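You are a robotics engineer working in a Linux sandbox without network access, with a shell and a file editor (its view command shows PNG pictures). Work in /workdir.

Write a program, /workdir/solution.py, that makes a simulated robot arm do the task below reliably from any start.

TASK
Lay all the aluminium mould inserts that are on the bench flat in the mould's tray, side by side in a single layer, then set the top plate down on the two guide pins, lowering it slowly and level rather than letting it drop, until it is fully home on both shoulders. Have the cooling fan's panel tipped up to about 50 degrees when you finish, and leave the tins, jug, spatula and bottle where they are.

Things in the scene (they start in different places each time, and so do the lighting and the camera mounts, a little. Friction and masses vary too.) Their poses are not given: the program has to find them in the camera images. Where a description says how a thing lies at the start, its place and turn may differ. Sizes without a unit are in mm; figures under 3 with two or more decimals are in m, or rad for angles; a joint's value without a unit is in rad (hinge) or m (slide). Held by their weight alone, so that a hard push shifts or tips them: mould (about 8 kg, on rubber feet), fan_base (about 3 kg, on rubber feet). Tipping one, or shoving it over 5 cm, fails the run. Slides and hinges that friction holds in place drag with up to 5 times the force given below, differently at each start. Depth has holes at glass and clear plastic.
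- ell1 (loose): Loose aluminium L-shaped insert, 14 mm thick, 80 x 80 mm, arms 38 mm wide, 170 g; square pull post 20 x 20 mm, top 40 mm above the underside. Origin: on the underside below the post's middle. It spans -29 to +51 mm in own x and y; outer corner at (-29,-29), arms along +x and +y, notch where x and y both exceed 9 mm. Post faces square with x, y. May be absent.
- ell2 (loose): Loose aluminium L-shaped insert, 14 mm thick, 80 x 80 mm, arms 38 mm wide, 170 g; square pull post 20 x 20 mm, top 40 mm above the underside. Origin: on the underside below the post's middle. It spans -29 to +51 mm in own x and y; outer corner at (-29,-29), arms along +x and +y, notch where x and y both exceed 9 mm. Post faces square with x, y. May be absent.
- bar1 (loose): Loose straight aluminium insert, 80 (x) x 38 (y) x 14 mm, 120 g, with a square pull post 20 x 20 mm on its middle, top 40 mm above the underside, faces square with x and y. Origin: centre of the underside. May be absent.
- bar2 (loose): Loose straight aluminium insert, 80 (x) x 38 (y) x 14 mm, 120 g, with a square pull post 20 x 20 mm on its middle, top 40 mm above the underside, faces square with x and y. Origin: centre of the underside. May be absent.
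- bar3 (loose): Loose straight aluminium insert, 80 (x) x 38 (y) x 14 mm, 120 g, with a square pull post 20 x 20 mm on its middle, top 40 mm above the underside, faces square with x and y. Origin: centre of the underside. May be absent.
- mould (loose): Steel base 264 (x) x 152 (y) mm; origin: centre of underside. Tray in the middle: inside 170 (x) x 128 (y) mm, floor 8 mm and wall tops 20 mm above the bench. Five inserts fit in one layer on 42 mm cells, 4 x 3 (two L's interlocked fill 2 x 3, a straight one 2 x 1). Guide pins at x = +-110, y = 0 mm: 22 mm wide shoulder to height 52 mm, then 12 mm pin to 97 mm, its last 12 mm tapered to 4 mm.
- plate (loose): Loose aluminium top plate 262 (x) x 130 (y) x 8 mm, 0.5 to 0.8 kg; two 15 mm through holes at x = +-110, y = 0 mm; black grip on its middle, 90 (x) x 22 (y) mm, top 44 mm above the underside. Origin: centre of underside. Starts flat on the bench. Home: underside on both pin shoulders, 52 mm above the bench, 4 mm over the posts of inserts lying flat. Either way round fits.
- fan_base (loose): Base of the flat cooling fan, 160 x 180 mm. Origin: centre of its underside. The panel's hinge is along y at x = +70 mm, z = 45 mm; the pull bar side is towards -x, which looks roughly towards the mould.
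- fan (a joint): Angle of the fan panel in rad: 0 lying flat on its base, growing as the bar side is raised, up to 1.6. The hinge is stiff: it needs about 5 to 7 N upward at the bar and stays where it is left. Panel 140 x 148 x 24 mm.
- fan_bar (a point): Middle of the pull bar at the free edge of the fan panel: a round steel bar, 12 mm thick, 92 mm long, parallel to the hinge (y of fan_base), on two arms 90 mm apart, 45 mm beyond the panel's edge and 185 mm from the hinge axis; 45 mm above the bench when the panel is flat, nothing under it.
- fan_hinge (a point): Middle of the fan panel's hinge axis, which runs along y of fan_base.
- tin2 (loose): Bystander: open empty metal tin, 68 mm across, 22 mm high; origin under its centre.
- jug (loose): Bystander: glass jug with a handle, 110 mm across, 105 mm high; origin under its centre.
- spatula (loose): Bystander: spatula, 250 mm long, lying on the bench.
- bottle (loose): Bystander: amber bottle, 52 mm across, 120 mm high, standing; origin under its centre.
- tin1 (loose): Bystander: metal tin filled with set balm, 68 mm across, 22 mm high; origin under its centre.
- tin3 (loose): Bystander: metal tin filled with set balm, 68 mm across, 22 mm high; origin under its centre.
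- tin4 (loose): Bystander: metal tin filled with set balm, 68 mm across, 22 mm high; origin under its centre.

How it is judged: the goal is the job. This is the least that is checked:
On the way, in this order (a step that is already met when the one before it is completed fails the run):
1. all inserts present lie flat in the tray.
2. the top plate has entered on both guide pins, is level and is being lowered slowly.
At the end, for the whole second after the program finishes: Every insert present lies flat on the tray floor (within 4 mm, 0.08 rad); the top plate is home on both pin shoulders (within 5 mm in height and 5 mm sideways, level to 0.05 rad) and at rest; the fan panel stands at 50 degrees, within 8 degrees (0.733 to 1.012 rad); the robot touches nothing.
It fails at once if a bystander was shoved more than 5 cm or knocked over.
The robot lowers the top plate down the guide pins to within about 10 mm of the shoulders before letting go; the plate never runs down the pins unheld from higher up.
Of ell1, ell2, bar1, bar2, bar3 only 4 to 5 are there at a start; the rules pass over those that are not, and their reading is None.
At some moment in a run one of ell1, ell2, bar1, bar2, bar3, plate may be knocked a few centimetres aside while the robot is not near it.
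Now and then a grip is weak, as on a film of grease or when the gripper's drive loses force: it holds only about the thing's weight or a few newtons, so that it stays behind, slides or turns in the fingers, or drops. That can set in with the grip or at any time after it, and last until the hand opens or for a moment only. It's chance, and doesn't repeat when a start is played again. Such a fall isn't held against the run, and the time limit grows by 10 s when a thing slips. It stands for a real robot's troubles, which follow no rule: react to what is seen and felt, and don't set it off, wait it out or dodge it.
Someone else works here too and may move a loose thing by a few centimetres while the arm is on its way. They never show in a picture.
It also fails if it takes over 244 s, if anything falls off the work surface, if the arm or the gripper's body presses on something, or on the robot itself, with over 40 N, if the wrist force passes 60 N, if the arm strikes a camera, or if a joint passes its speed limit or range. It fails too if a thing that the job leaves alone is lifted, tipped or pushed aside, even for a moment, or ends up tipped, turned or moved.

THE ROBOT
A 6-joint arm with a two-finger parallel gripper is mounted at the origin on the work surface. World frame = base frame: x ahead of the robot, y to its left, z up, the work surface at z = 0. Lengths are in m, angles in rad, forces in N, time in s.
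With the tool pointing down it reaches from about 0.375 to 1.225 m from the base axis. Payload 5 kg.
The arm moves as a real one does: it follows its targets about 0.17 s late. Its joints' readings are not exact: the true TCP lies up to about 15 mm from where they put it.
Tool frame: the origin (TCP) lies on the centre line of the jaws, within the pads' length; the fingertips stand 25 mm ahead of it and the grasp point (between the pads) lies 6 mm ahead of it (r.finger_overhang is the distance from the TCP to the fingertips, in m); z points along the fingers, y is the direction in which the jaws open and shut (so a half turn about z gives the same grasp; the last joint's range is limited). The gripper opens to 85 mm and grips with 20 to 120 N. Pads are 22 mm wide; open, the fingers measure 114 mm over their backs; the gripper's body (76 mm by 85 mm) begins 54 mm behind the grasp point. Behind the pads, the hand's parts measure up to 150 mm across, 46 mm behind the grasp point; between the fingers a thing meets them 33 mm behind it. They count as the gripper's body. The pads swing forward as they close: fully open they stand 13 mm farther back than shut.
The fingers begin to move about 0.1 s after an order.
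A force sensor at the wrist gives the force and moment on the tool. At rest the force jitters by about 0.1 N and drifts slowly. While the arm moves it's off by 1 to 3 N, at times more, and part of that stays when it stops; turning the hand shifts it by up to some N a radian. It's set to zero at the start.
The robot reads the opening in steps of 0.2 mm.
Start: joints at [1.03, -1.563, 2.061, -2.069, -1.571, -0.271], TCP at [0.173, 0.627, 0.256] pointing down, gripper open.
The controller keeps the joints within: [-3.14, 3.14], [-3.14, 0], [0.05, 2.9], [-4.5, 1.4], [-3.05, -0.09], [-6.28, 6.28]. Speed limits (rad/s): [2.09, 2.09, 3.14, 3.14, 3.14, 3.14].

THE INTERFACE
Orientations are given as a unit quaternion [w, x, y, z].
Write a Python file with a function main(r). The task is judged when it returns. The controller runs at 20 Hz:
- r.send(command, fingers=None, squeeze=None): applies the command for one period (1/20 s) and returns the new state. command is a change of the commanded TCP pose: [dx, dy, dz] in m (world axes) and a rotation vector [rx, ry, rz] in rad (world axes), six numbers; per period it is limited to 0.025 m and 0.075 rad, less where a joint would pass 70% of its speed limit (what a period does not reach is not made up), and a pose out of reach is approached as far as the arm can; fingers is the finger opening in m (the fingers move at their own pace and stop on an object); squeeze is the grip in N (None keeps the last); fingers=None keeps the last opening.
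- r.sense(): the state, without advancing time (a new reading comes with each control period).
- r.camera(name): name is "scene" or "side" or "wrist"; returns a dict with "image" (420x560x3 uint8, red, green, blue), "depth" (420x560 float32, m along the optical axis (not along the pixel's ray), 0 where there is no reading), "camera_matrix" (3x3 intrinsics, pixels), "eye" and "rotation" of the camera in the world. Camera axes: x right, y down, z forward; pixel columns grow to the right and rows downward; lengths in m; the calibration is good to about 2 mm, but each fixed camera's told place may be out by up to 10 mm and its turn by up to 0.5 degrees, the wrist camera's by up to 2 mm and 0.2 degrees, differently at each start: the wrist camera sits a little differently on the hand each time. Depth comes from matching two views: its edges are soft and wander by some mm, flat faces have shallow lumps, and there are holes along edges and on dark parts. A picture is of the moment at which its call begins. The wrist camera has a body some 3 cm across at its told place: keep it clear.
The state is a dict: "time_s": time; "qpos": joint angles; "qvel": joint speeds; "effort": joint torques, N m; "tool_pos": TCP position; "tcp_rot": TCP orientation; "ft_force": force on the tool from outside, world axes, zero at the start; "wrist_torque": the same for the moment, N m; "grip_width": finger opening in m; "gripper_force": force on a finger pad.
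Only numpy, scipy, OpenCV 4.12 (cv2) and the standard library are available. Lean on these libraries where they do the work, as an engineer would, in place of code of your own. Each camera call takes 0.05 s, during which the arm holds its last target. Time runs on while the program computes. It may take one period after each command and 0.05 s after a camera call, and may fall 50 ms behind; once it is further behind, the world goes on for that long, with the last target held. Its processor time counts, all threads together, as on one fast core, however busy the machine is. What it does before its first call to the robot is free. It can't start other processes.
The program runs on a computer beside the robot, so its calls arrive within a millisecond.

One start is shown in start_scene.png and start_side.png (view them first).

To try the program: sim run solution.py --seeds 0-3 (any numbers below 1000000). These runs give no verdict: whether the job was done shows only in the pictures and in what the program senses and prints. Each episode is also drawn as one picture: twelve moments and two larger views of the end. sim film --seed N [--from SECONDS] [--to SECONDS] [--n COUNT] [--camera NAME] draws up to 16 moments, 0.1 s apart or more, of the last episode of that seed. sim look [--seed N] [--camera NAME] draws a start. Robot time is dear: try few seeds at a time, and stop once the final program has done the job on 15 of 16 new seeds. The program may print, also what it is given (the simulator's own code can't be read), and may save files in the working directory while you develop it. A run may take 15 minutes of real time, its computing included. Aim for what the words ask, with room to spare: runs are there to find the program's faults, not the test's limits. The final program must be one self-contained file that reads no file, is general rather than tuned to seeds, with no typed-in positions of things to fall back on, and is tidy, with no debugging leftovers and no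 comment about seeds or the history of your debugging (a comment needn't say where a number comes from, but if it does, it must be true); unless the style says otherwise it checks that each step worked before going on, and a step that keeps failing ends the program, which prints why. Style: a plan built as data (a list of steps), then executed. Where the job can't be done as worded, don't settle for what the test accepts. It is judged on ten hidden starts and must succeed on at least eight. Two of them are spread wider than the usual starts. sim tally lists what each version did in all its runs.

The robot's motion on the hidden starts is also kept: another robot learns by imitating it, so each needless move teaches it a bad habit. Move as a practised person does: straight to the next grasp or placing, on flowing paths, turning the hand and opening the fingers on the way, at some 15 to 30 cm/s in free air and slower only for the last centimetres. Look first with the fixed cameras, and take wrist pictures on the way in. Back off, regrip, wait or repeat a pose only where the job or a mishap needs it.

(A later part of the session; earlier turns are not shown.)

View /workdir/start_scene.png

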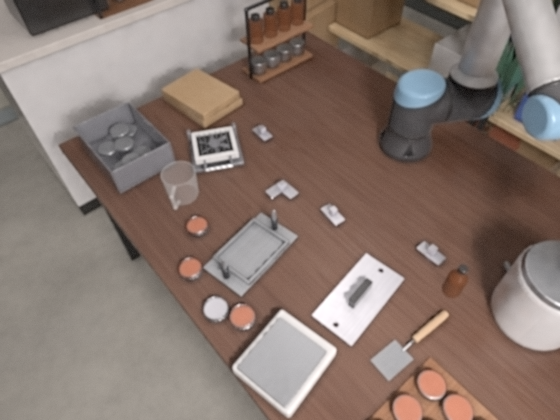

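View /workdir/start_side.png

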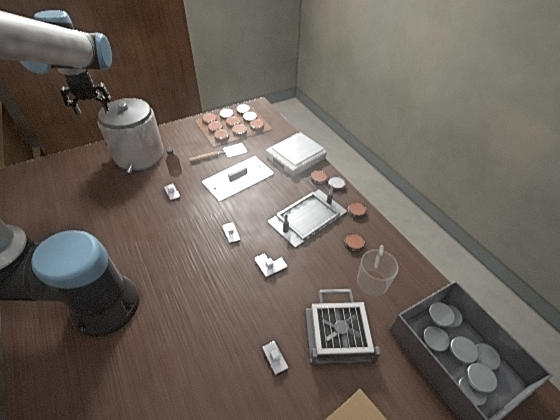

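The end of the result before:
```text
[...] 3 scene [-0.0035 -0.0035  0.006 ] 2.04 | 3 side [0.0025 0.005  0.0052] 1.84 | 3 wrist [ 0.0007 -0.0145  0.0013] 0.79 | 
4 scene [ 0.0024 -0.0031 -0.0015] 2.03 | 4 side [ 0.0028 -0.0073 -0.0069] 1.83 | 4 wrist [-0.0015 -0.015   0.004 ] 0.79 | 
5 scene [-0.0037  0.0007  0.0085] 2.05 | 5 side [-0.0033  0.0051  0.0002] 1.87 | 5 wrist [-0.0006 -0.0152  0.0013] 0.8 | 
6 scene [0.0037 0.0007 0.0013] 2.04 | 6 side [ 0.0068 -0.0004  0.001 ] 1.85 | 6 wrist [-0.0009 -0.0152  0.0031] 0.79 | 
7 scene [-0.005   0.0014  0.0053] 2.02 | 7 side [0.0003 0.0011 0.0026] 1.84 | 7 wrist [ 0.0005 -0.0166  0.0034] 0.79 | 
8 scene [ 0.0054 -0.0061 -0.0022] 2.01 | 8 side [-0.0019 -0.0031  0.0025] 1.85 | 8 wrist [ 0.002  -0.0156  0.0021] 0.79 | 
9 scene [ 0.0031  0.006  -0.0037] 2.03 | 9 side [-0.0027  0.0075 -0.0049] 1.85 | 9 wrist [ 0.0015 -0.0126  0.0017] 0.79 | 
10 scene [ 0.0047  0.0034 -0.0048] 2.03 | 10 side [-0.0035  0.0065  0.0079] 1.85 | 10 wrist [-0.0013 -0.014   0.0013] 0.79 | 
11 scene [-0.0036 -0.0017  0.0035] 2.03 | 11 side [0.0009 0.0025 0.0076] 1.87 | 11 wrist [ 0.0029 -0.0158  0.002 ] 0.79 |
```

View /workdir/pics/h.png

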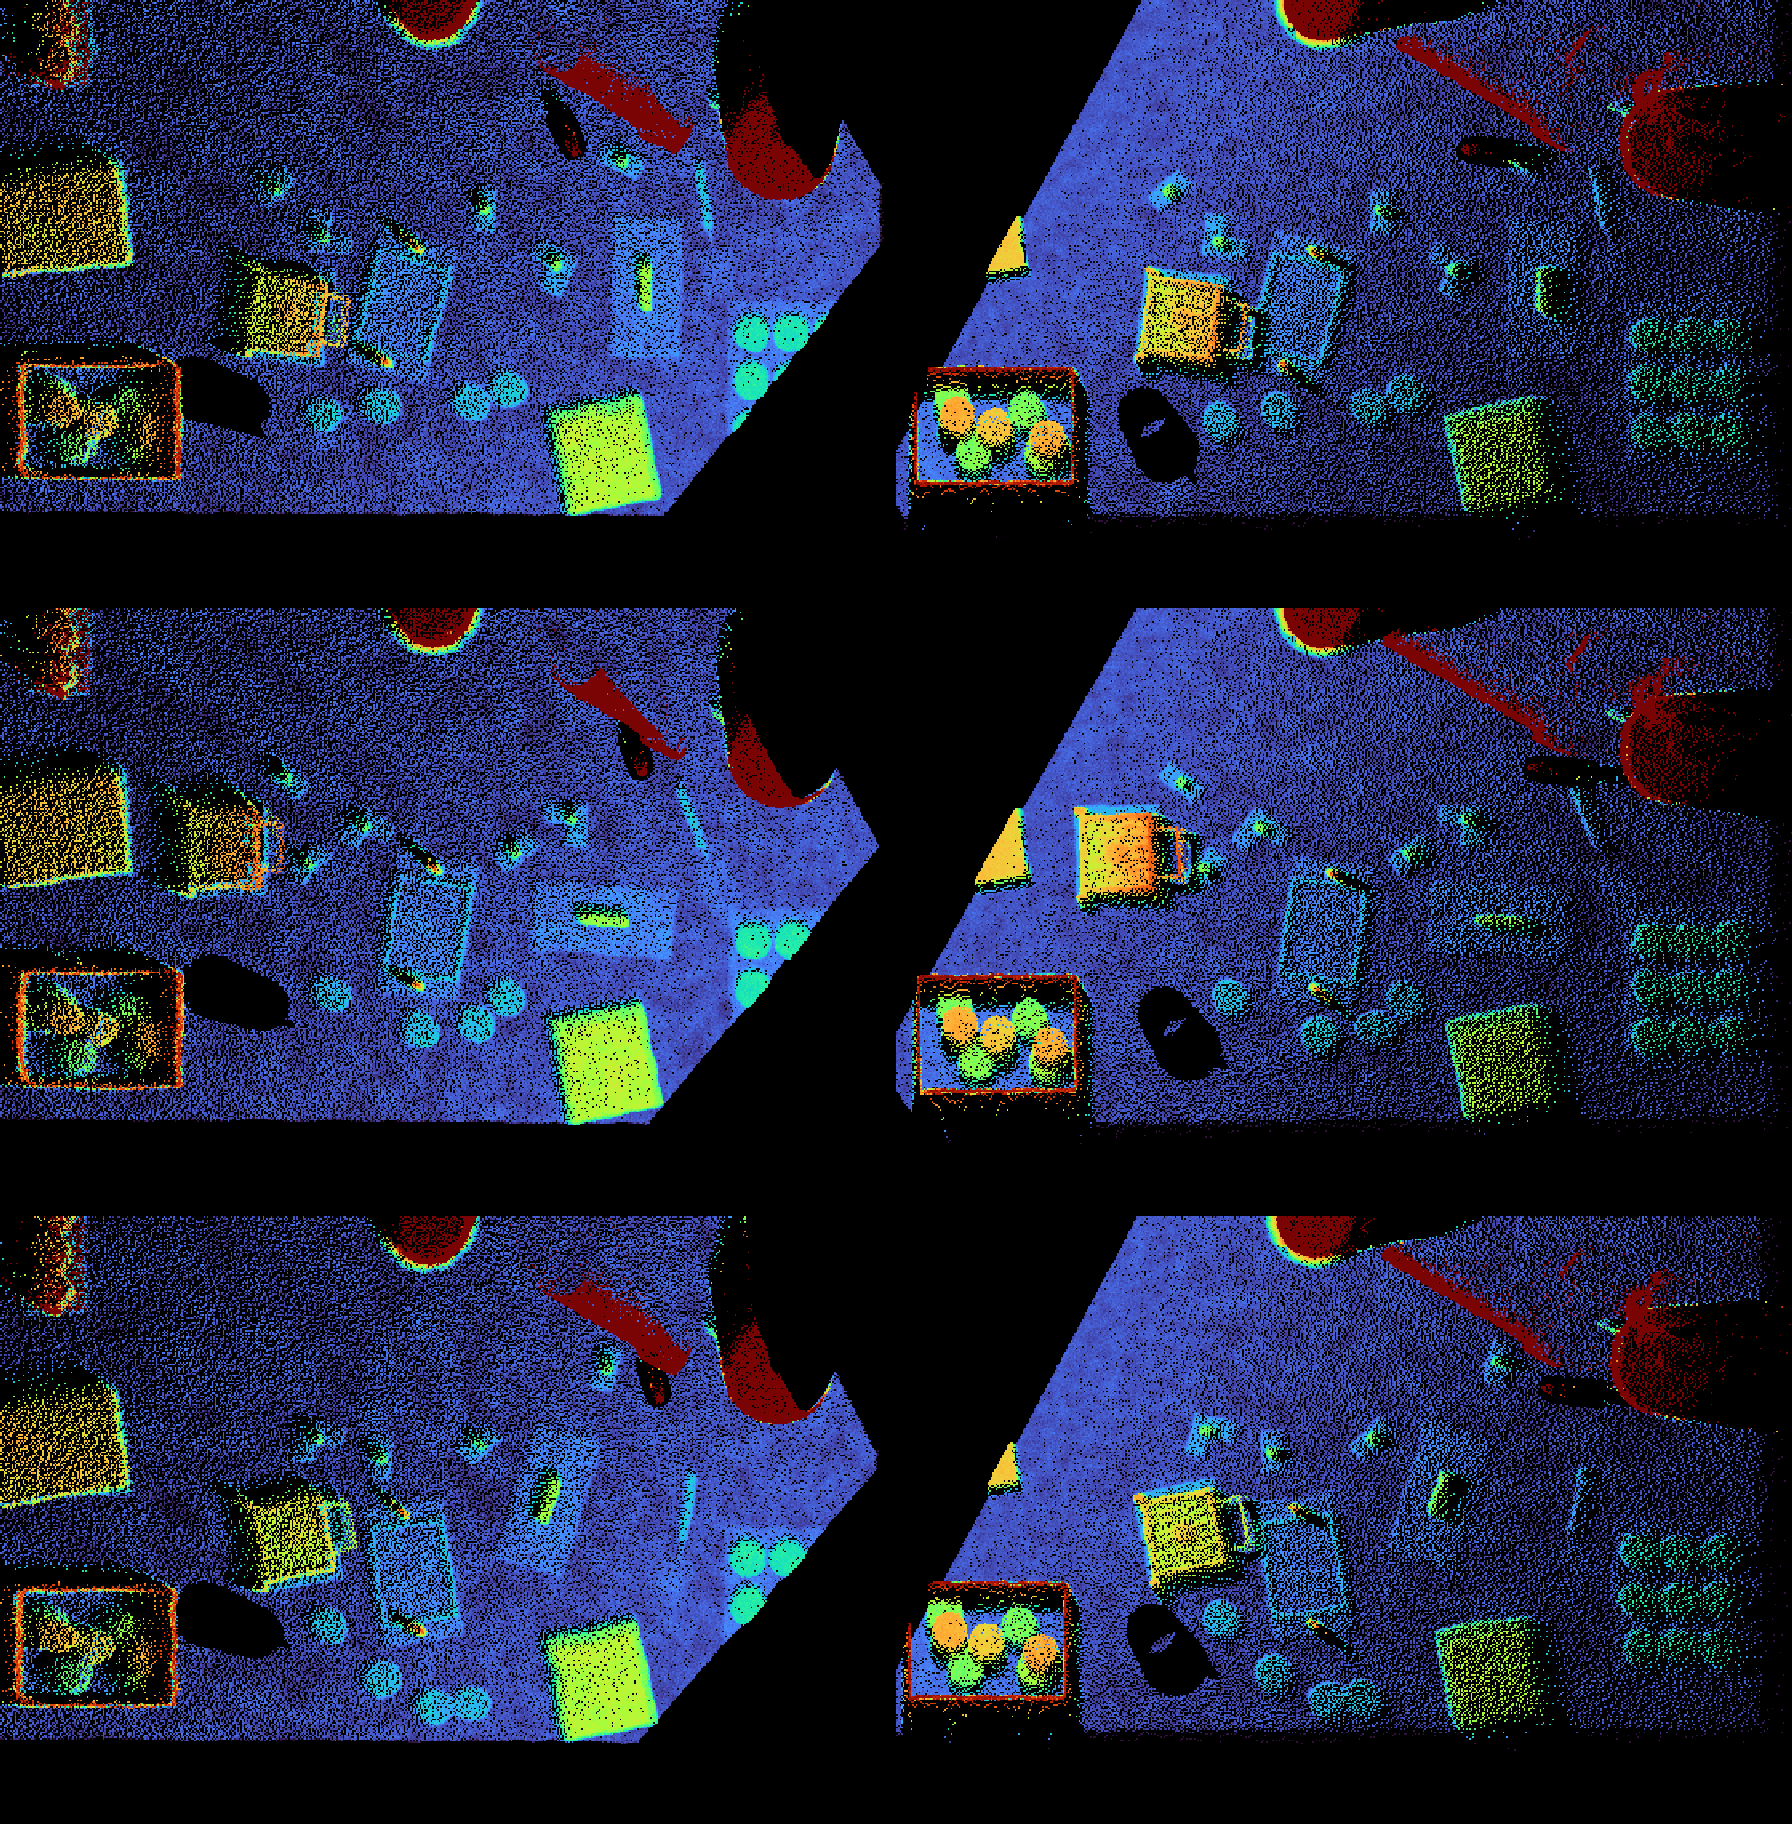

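```bash
cd /workdir; cat > probe2.py <<'E'
import numpy as np, pickle
from scipy.spatial.transform import Rotation as R
def main(r):
    s=r.sense(); log=[];pics=[]
    Rm=R.from_quat(s['tcp_rot'],scalar_first=True).as_matrix()
    cur=np.r_[s['tool_pos'],np.arctan2(Rm[1,0],Rm[0,0])];print(cur)
    def snap(tag,n='wrist'):
        s=r.sense();pics.append((tag,n,s,r.camera(n)))
    def go(tag,p,f=None,mv=False):
        nonlocal cur
        p=np.array(p,float);d=p-cur;N=int(max(np.linalg.norm(d[:3])/.2,abs(d[3])/.7,.6)*20)
        u=np.linspace(0,1,N+1);u=np.diff(u*u*(3-2*u))
        for i,k in enumerate(u):
            s=r.send([*(d[:3]*k),0,0,d[3]*k],f);cur=cur+d*k;log.append((cur.copy(),s))
            if mv and i in(N//2,N*3//4,N-1):snap(tag+'_mv')
        for i in range(10):
            s=r.send(np.zeros(6),f);log.append((cur.copy(),s))
        snap(tag)
    snap('start')
    go('up',[.173,.5,.33,1.3])
    go('plate',[.53,.41,.22,0],.04)
    go('plate',[.53,.41,.10,0],mv=True)
    go('L',[.497,.241,.15,0],mv=True)
    go('L',[.497,.241,.08,0])
    go('L',[.497,.241,.08,1.5],0.02)
    go('bar',[.39,.109,.12,1.5],0.0)
    go('mould',[.572,-.04,.2,1.3],.04,mv=True)
    go('mould',[.572,-.04,.13,1.3])
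    go('mould',[.572,-.04,.15,-.3])
    go('mould',[.572,-.04,.15,-1.8])
    go('fan',[.6,-.16,.2,-1.8])
    go('fan',[.6,-.16,.2,-.1])
    go('fan',[.6,-.16,.14,-.1])
    for f in(.085,.04,.02):
        go('hand',[.3,-.42,.55,.35],f);snap('hand','side')
    pickle.dump((log,pics),open('data/p2.pkl','wb'))
E
sim run probe2.py --seeds 1; cat > v3.py <<'E'
import pickle,numpy as np,cv2
from scipy.spatial.transform import Rotation as R
np.set_printoptions(precision=4,suppress=True,linewidth=200)
log,pics=pickle.load(open('data/p2.pkl','rb'))
def cloud(c):
    K=c['camera_matrix'];z=c['depth'];v,u=np.indices(z.shape)
    P=np.stack([(u-K[0,2])/K[0,0]*z,(v-K[1,2])/K[1,1]*z,z],-1)
    return P@R.from_quat(c['rotation'],scalar_first=True).as_matrix().T+c['eye']
def plane(P,ok):
    Q=P[ok&(abs(P[...,2])<.03)];co=np.array([0,0,np.percentile(Q[:,2],15)])
    A=np.c_[Q[:,:2],np.ones(len(Q))]
    for t in(.005,.003,.003,.002,.002,.002):
        m=abs(A@co-Q[:,2])<t;co=np.linalg.lstsq(A[m],Q[m,2],rcond=None)[0]
    return co,np.std((A@co-Q[:,2])[m])
T=[]
for i,(tag,n,s,c) in enumerate(pics):
    P=cloud(c);co,sd=plane(P,c['depth']>0)
    Rt=R.from_quat(s['tcp_rot'],scalar_first=True)
    print(i,tag,s['tool_pos'],co[:2],round(co@np.r_[s['tool_pos'][:2],1],4),round(sd*1e3,2),Rt.inv().apply(c['eye']-s['tool_pos']),s['ft_force'],s['grip_width'])
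    h=cv2.applyColorMap(np.clip((P[...,2]-P[...,:2]@co[:2]-co[2]+.005)/.06*255,0,255).astype('u1'),cv2.COLORMAP_TURBO);h[c['depth']==0]=0
    T.append(np.hstack([c['image'][...,::-1],h]))
for k,ids in enumerate([(2,4,6,8,10,11,12,13),(15,17,18,19,20,21,23,25)]):
    cv2.imwrite(f'pics/w{k}.png',np.vstack([np.hstack([T[a],T[b]]) for a,b in zip(ids[::2],ids[1::2])]))
for c,s in log[25:85]:print(round(s['time_s'],2),c,s['tool_pos']-c[:3],s['ft_force'],s['grip_width'])
E
python3 v3.py
```

View /workdir/pics/w0.png

View /workdir/pics/w1.png

```text
seed 1: ran (32.81 s, 0.06 s of it while the program computed)
  peaks (forces smoothed over 0.04 s; joint_speed as a share of its limit): {'wrist_N': 1.58, 'joint_speed': 0.34}
  printed:
    [0.17325907 0.62650193 0.25634486 1.30099865]
seed 1 drawn, picture: /workdir/pics/film_13_1.png
1 run
0 start [0.1733 0.6265 0.2563] [-0.0007 -0.0151] -0.0067 0.75 [ 0.0743 -0.0057 -0.1174] [0. 0. 0.] 0.08543999999999999
1 up [0.173  0.5001 0.33  ] [-0.0026 -0.0152] -0.0059 0.81 [ 0.0743 -0.0057 -0.1173] [0.1063 0.028  0.1537] 0.08543999999999999
2 plate [0.53 0.41 0.22] [-0.0089 -0.0108] -0.0068 0.73 [ 0.0743 -0.0057 -0.1174] [-6.0783  0.0763 -0.0772] 0.040049999999999995
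3 plate_mv [0.5307 0.4103 0.1877] [-0.0093 -0.011 ] -0.007 0.71 [ 0.0743 -0.0057 -0.1174] [-6.6124  0.213   0.9032] 0.040049999999999995
4 plate_mv [0.5305 0.4102 0.1434] [-0.0092 -0.011 ] -0.0069 0.68 [ 0.0743 -0.0057 -0.1173] [-4.7952  0.2889  0.1272] 0.040049999999999995
5 plate_mv [0.5301 0.41   0.1164] [-0.0091 -0.0109] -0.0067 0.66 [ 0.0743 -0.0057 -0.1174] [-6.1875  0.1144  0.1522] 0.040049999999999995
6 plate [0.53 0.41 0.1 ] [-0.009 -0.011] -0.0066 0.65 [ 0.0743 -0.0057 -0.1173] [-6.0722 -0.0899  0.2503] 0.040049999999999995
7 L_mv [0.521  0.3615 0.1145] [-0.0101 -0.0104] -0.0064 0.66 [ 0.0743 -0.0057 -0.1173] [-6.0752  0.0009 -0.0412] 0.040049999999999995
8 L_mv [0.5099 0.3035 0.1317] [-0.0112 -0.0096] -0.0062 0.67 [ 0.0743 -0.0057 -0.1174] [-5.8293  2.6411 -0.847 ] 0.040049999999999995
9 L_mv [0.5006 0.2575 0.1453] [-0.012  -0.0087] -0.006 0.67 [ 0.0743 -0.0057 -0.1173] [-7.2176 -1.8191  0.7921] 0.040049999999999995
10 L [0.497 0.241 0.15 ] [-0.0118 -0.0083] -0.0058 0.68 [ 0.0743 -0.0057 -0.1174] [-6.0398  0.3177 -0.0556] 0.040049999999999995
11 L [0.497 0.241 0.08 ] [-0.0119 -0.0083] -0.0056 0.63 [ 0.0743 -0.0057 -0.1174] [-5.9963 -0.0761  0.148 ] 0.040049999999999995
12 L [0.497 0.241 0.08 ] [-0.0121 -0.0106] -0.0057 0.64 [ 0.0743 -0.0057 -0.1174] [0.5431 0.6112 0.2738] 0.019936
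13 bar [0.3901 0.1091 0.12  ] [-0.0148 -0.0068] -0.0047 0.66 [ 0.0743 -0.0057 -0.1173] [0.9394 0.9359 0.1195] 0.0
14 mould_mv [0.4573 0.0547 0.1496] [-0.0154 -0.0053] -0.0053 0.68 [ 0.0743 -0.0057 -0.1173] [0.6111 0.9414 0.7054] 0.040049999999999995
15 mould_mv [0.5227 0.0009 0.1784] [-0.0158 -0.0043] -0.0058 0.7 [ 0.0743 -0.0057 -0.1174] [ 0.6246 -0.3194  0.4811] 0.040049999999999995
16 mould_mv [ 0.5618 -0.0315  0.1956] [-0.0158 -0.0037] -0.0061 0.71 [ 0.0743 -0.0057 -0.1174] [0.149  0.607  0.5745] 0.040049999999999995
17 mould [ 0.572 -0.04   0.2  ] [-0.0156 -0.0035] -0.0061 0.71 [ 0.0743 -0.0057 -0.1173] [0.1031 0.3083 0.1478] 0.040049999999999995
18 mould [ 0.572  -0.04    0.1301] [-0.0157 -0.0036] -0.006 0.66 [ 0.0743 -0.0057 -0.1174] [-0.083  0.286  0.099] 0.040049999999999995
19 mould [ 0.572 -0.04   0.15 ] [-0.0149 -0.0014] -0.006 0.68 [ 0.0743 -0.0057 -0.1174] [-6.9305  1.1171 -0.0148] 0.040049999999999995
20 mould [ 0.572 -0.04   0.15 ] [-0.0127 -0.002 ] -0.006 0.69 [ 0.0743 -0.0057 -0.1173] [-6.0567  7.6984 -0.1453] 0.040049999999999995
21 fan [ 0.6    -0.1599  0.2   ] [-0.0131  0.0002] -0.0064 0.72 [ 0.0743 -0.0057 -0.1174] [-6.1733  7.9682  0.0346] 0.040049999999999995
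22 fan [ 0.6  -0.16  0.2 ] [-0.0154  0.0007] -0.0064 0.72 [ 0.0743 -0.0057 -0.1173] [-6.2458  0.5599 -0.1077] 0.040049999999999995
23 fan [ 0.6  -0.16  0.14] [-0.0155  0.0008] -0.0063 0.68 [ 0.0743 -0.0057 -0.1174] [-6.3751  0.4302 -0.1164] 0.040049999999999995
24 hand [ 0.3  -0.42  0.55] [-0.0124  0.0103] -0.0059 0.96 [ 0.0743 -0.0057 -0.1174] [-4.3289 -0.4654 -0.0418] 0.08508399999999999
25 hand [ 0.3  -0.42  0.55] [-0.0035 -0.0009] -0.0033 1.08 [-0.1775  0.2097 -0.3929] [-4.296  -0.5439  0.019 ] 0.08508399999999999
26 hand [ 0.3  -0.42  0.55] [-0.0123  0.0102] -0.0059 0.96 [ 0.0743 -0.0057 -0.1173] [-4.4241 -0.5368  0.0914] 0.040049999999999995
27 hand [ 0.3  -0.42  0.55] [-0.0034 -0.0007] -0.0033 1.08 [-0.1775  0.2097 -0.3929] [-4.3952 -0.5879 -0.2402] 0.040049999999999995
28 hand [ 0.3  -0.42  0.55] [-0.0123  0.0103] -0.0059 0.96 [ 0.0743 -0.0057 -0.1173] [-4.2943 -0.468   0.0486] 0.019936
29 hand [ 0.3  -0.42  0.55] [-0.0035 -0.0006] -0.0034 1.09 [-0.1775  0.2097 -0.3929] [-4.3968 -0.559  -0.1573] 0.019936
1.4 [0.1759 0.4993 0.3291 1.2896] [-0.0027  0.0007  0.0008] [-0.1565  0.2971  0.2061] 0.08543999999999999
1.45 [0.1793 0.4984 0.3281 1.277 ] [-0.0056  0.0014  0.0018] [ 0.0101  0.6091 -0.1151] 0.07992199999999999
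1.5 [0.184  0.4972 0.3266 1.2598] [-0.009   0.0023  0.0028] [-0.7458  0.0234  0.0558] 0.073158
1.55 [0.1899 0.4957 0.3248 1.2384] [-0.0126  0.0032  0.0039] [-0.7783  0.568   0.4288] 0.066216
1.6 [0.1969 0.494  0.3226 1.213 ] [-0.0162  0.0041  0.0051] [-1.5755  1.4221 -0.8247] 0.059095999999999996
1.65 [0.2049 0.492  0.3202 1.1839] [-0.0197  0.0051  0.0062] [-1.6792  1.5018 -0.0401] 0.05162
1.7 [0.2138 0.4897 0.3174 1.1514] [-0.023   0.0059  0.0072] [-1.9238 -0.4696 -0.2011] 0.043966
1.75 [0.2236 0.4872 0.3144 1.1158] [-0.0261  0.0068  0.0081] [-1.5912  0.4488 -0.3615] 0.040228
1.8 [0.2342 0.4846 0.3112 1.0773] [-0.029   0.0076  0.009 ] [-2.1519  0.9046  1.7128] 0.040049999999999995
1.85 [0.2454 0.4817 0.3077 1.0363] [-0.0317  0.0083  0.0099] [-0.63    0.4681  2.8939] 0.040049999999999995
1.9 [0.2573 0.4787 0.304  0.993 ] [-0.0341  0.009   0.0106] [-1.0579  0.4379  1.584 ] 0.040049999999999995
1.95 [0.2698 0.4756 0.3002 0.9477] [-0.0363  0.0096  0.0113] [ 0.0645  0.6444 -0.5963] 0.040049999999999995
2.0 [0.2827 0.4724 0.2962 0.9007] [-0.0383  0.0102  0.0119] [-1.6863 -0.12   -0.6629] 0.040049999999999995
2.05 [0.296  0.469  0.2921 0.8522] [-0.0399  0.0107  0.0124] [-2.1691 -0.0817  0.6629] 0.040049999999999995
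2.1 [0.3096 0.4656 0.2879 0.8027] [-0.0414  0.0111  0.0129] [-1.9964 -0.2617 -0.0706] 0.040049999999999995
2.15 [0.3234 0.4621 0.2837 0.7523] [-0.0426  0.0114  0.0133] [-1.7138  1.3442 -0.4425] 0.040049999999999995
2.2 [0.3374 0.4585 0.2793 0.7013] [-0.0435  0.0117  0.0136] [-1.0506  0.7279 -1.6228] 0.040049999999999995
2.25 [0.3515 0.455  0.275  0.65  ] [-0.0442  0.0119  0.0138] [-0.4593 -0.3057 -0.8841] 0.040049999999999995
2.3 [0.3656 0.4515 0.2707 0.5987] [-0.0446  0.0121  0.014 ] [-0.9304 -0.2115  0.4088] 0.040049999999999995
2.35 [0.3796 0.4479 0.2663 0.5477] [-0.0448  0.0121  0.014 ] [-2.9111 -0.1876  1.0442] 0.040049999999999995
2.4 [0.3934 0.4444 0.2621 0.4973] [-0.0448  0.0121  0.014 ] [-2.5852 -2.1152  1.9296] 0.040049999999999995
2.45 [0.407  0.441  0.2579 0.4478] [-0.0444  0.012   0.0139] [-3.5532 -2.4576  0.603 ] 0.040049999999999995
2.5 [0.4203 0.4376 0.2538 0.3993] [-0.0439  0.0119  0.0138] [-2.321   0.1151  0.3157] 0.040049999999999995
2.55 [0.4332 0.4344 0.2498 0.3523] [-0.0431  0.0117  0.0135] [-3.8985 -0.2527 -1.2194] 0.040049999999999995
2.6 [0.4457 0.4313 0.246  0.307 ] [-0.042   0.0114  0.0132] [-4.6525  0.2229  0.8683] 0.040049999999999995
2.65 [0.4576 0.4283 0.2423 0.2637] [-0.0407  0.011   0.0128] [-3.4642 -0.241   1.191 ] 0.040049999999999995
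2.7 [0.4688 0.4254 0.2388 0.2227] [-0.0391  0.0106  0.0123] [-4.0422 -2.3097  1.2935] 0.040049999999999995
2.75 [0.4794 0.4228 0.2356 0.1842] [-0.0373  0.01    0.0117] [-4.6942 -1.2201  2.0159] 0.040049999999999995
2.8 [0.4892 0.4203 0.2326 0.1486] [-0.0352  0.0095  0.0111] [-4.9884 -1.2325  1.7628] 0.040049999999999995
2.85 [0.4981 0.418  0.2298 0.1161] [-0.0329  0.0088  0.0103] [-3.9967 -0.784  -0.0202] 0.040049999999999995
2.9 [0.5061 0.416  0.2274 0.087 ] [-0.0303  0.0081  0.0095] [-5.4713 -0.0927  0.0294] 0.040049999999999995
2.95 [0.5131 0.4143 0.2252 0.0616] [-0.0275  0.0073  0.0086] [-6.5214 -1.0448  0.0734] 0.040049999999999995
3.0 [0.519  0.4128 0.2234 0.0402] [-0.0244  0.0065  0.0076] [-6.2503 -0.8441 -0.3152] 0.040049999999999995
3.05 [0.5237 0.4116 0.2219 0.023 ] [-0.0211  0.0056  0.0066] [-5.4164 -1.7431 -1.173 ] 0.040049999999999995
3.1 [0.5271 0.4107 0.2209 0.0104] [-0.0175  0.0046  0.0055] [-5.2287 -0.5956 -0.5546] 0.040049999999999995
3.15 [0.5293 0.4102 0.2202 0.0027] [-0.0136  0.0036  0.0042] [-4.8622 -0.1213  0.4794] 0.040049999999999995
3.2 [0.53 0.41 0.22 0.  ] [-0.0096  0.0025  0.003 ] [-4.21   -0.1121 -1.273 ] 0.040049999999999995
3.25 [0.53 0.41 0.22 0.  ] [-0.006   0.0015  0.0018] [-4.8779  0.5796 -0.9596] 0.040049999999999995
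3.3 [0.53 0.41 0.22 0.  ] [-0.0036  0.0009  0.0011] [-5.6686  0.0401 -0.417 ] 0.040049999999999995
3.35 [0.53 0.41 0.22 0.  ] [-0.0021  0.0005  0.0006] [-6.3105 -0.6036 -0.2229] 0.040049999999999995
3.4 [0.53 0.41 0.22 0.  ] [-0.0012  0.0003  0.0003] [-5.8008 -0.1247  0.1984] 0.040049999999999995
3.45 [0.53 0.41 0.22 0.  ] [-0.0007  0.0002  0.0002] [-6.149   0.3504  0.1839] 0.040049999999999995
3.5 [0.53 0.41 0.22 0.  ] [-0.0004  0.0001  0.0001] [-6.1543  0.289  -0.0863] 0.040049999999999995
3.55 [0.53 0.41 0.22 0.  ] [-0.0002  0.      0.    ] [-5.9691  0.339  -0.0449] 0.040049999999999995
3.6 [0.53 0.41 0.22 0.  ] [-0.0001  0.      0.    ] [-6.0227  0.1959 -0.3267] 0.040049999999999995
3.65 [0.53 0.41 0.22 0.  ] [-0.0001  0.      0.    ] [-6.1196  0.1948 -0.2011] 0.040049999999999995
3.7 [0.53 0.41 0.22 0.  ] [-0.  0.  0.] [-6.0783  0.0763 -0.0772] 0.040049999999999995
3.8 [0.53   0.41   0.2176 0.    ] [-0.      0.      0.0023] [-5.9294  0.1579  0.1376] 0.040049999999999995
3.85 [0.53   0.41   0.2111 0.    ] [0.     0.     0.0085] [-5.9636  0.4059  0.436 ] 0.040049999999999995
3.9 [0.53   0.41   0.2013 0.    ] [0.0002 0.0001 0.0167] [-6.7081  0.2384  1.1496] 0.040049999999999995
3.95 [0.53   0.41   0.1889 0.    ] [0.0003 0.0002 0.0253] [-7.1613 -0.3097  0.0071] 0.040049999999999995
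4.0 [0.53   0.41   0.1749 0.    ] [0.0004 0.0002 0.0328] [-6.5352  0.335   0.8331] 0.040049999999999995
4.05 [0.53 0.41 0.16 0.  ] [0.0006 0.0003 0.0388] [-5.8186  1.1786  1.8064] 0.040049999999999995
4.1 [0.53   0.41   0.1451 0.    ] [0.0007 0.0003 0.0426] [-6.6124  0.213   0.9032] 0.040049999999999995
4.2 [0.53   0.41   0.1311 0.    ] [0.0003 0.0001 0.0326] [-6.535  -0.6547 -1.0556] 0.040049999999999995
4.25 [0.53   0.41   0.1188 0.    ] [0.0003 0.0001 0.035 ] [-5.9248 -1.1328 -0.0016] 0.040049999999999995
4.3 [0.53   0.41   0.1089 0.    ] [0.0005 0.0002 0.0345] [-4.7952  0.2889  0.1272] 0.040049999999999995
4.4 [0.53   0.41   0.1024 0.    ] [0.0001 0.     0.0211] [-6.4738  0.3986  0.0609] 0.040049999999999995
4.45 [ 0.53  0.41  0.1  -0.  ] [0.0001 0.     0.0164] [-6.1875  0.1144  0.1522] 0.040049999999999995
4.55 [ 0.53  0.41  0.1  -0.  ] [-0.0001 -0.0001  0.0063] [-5.0367  0.0554 -0.3097] 0.040049999999999995
```

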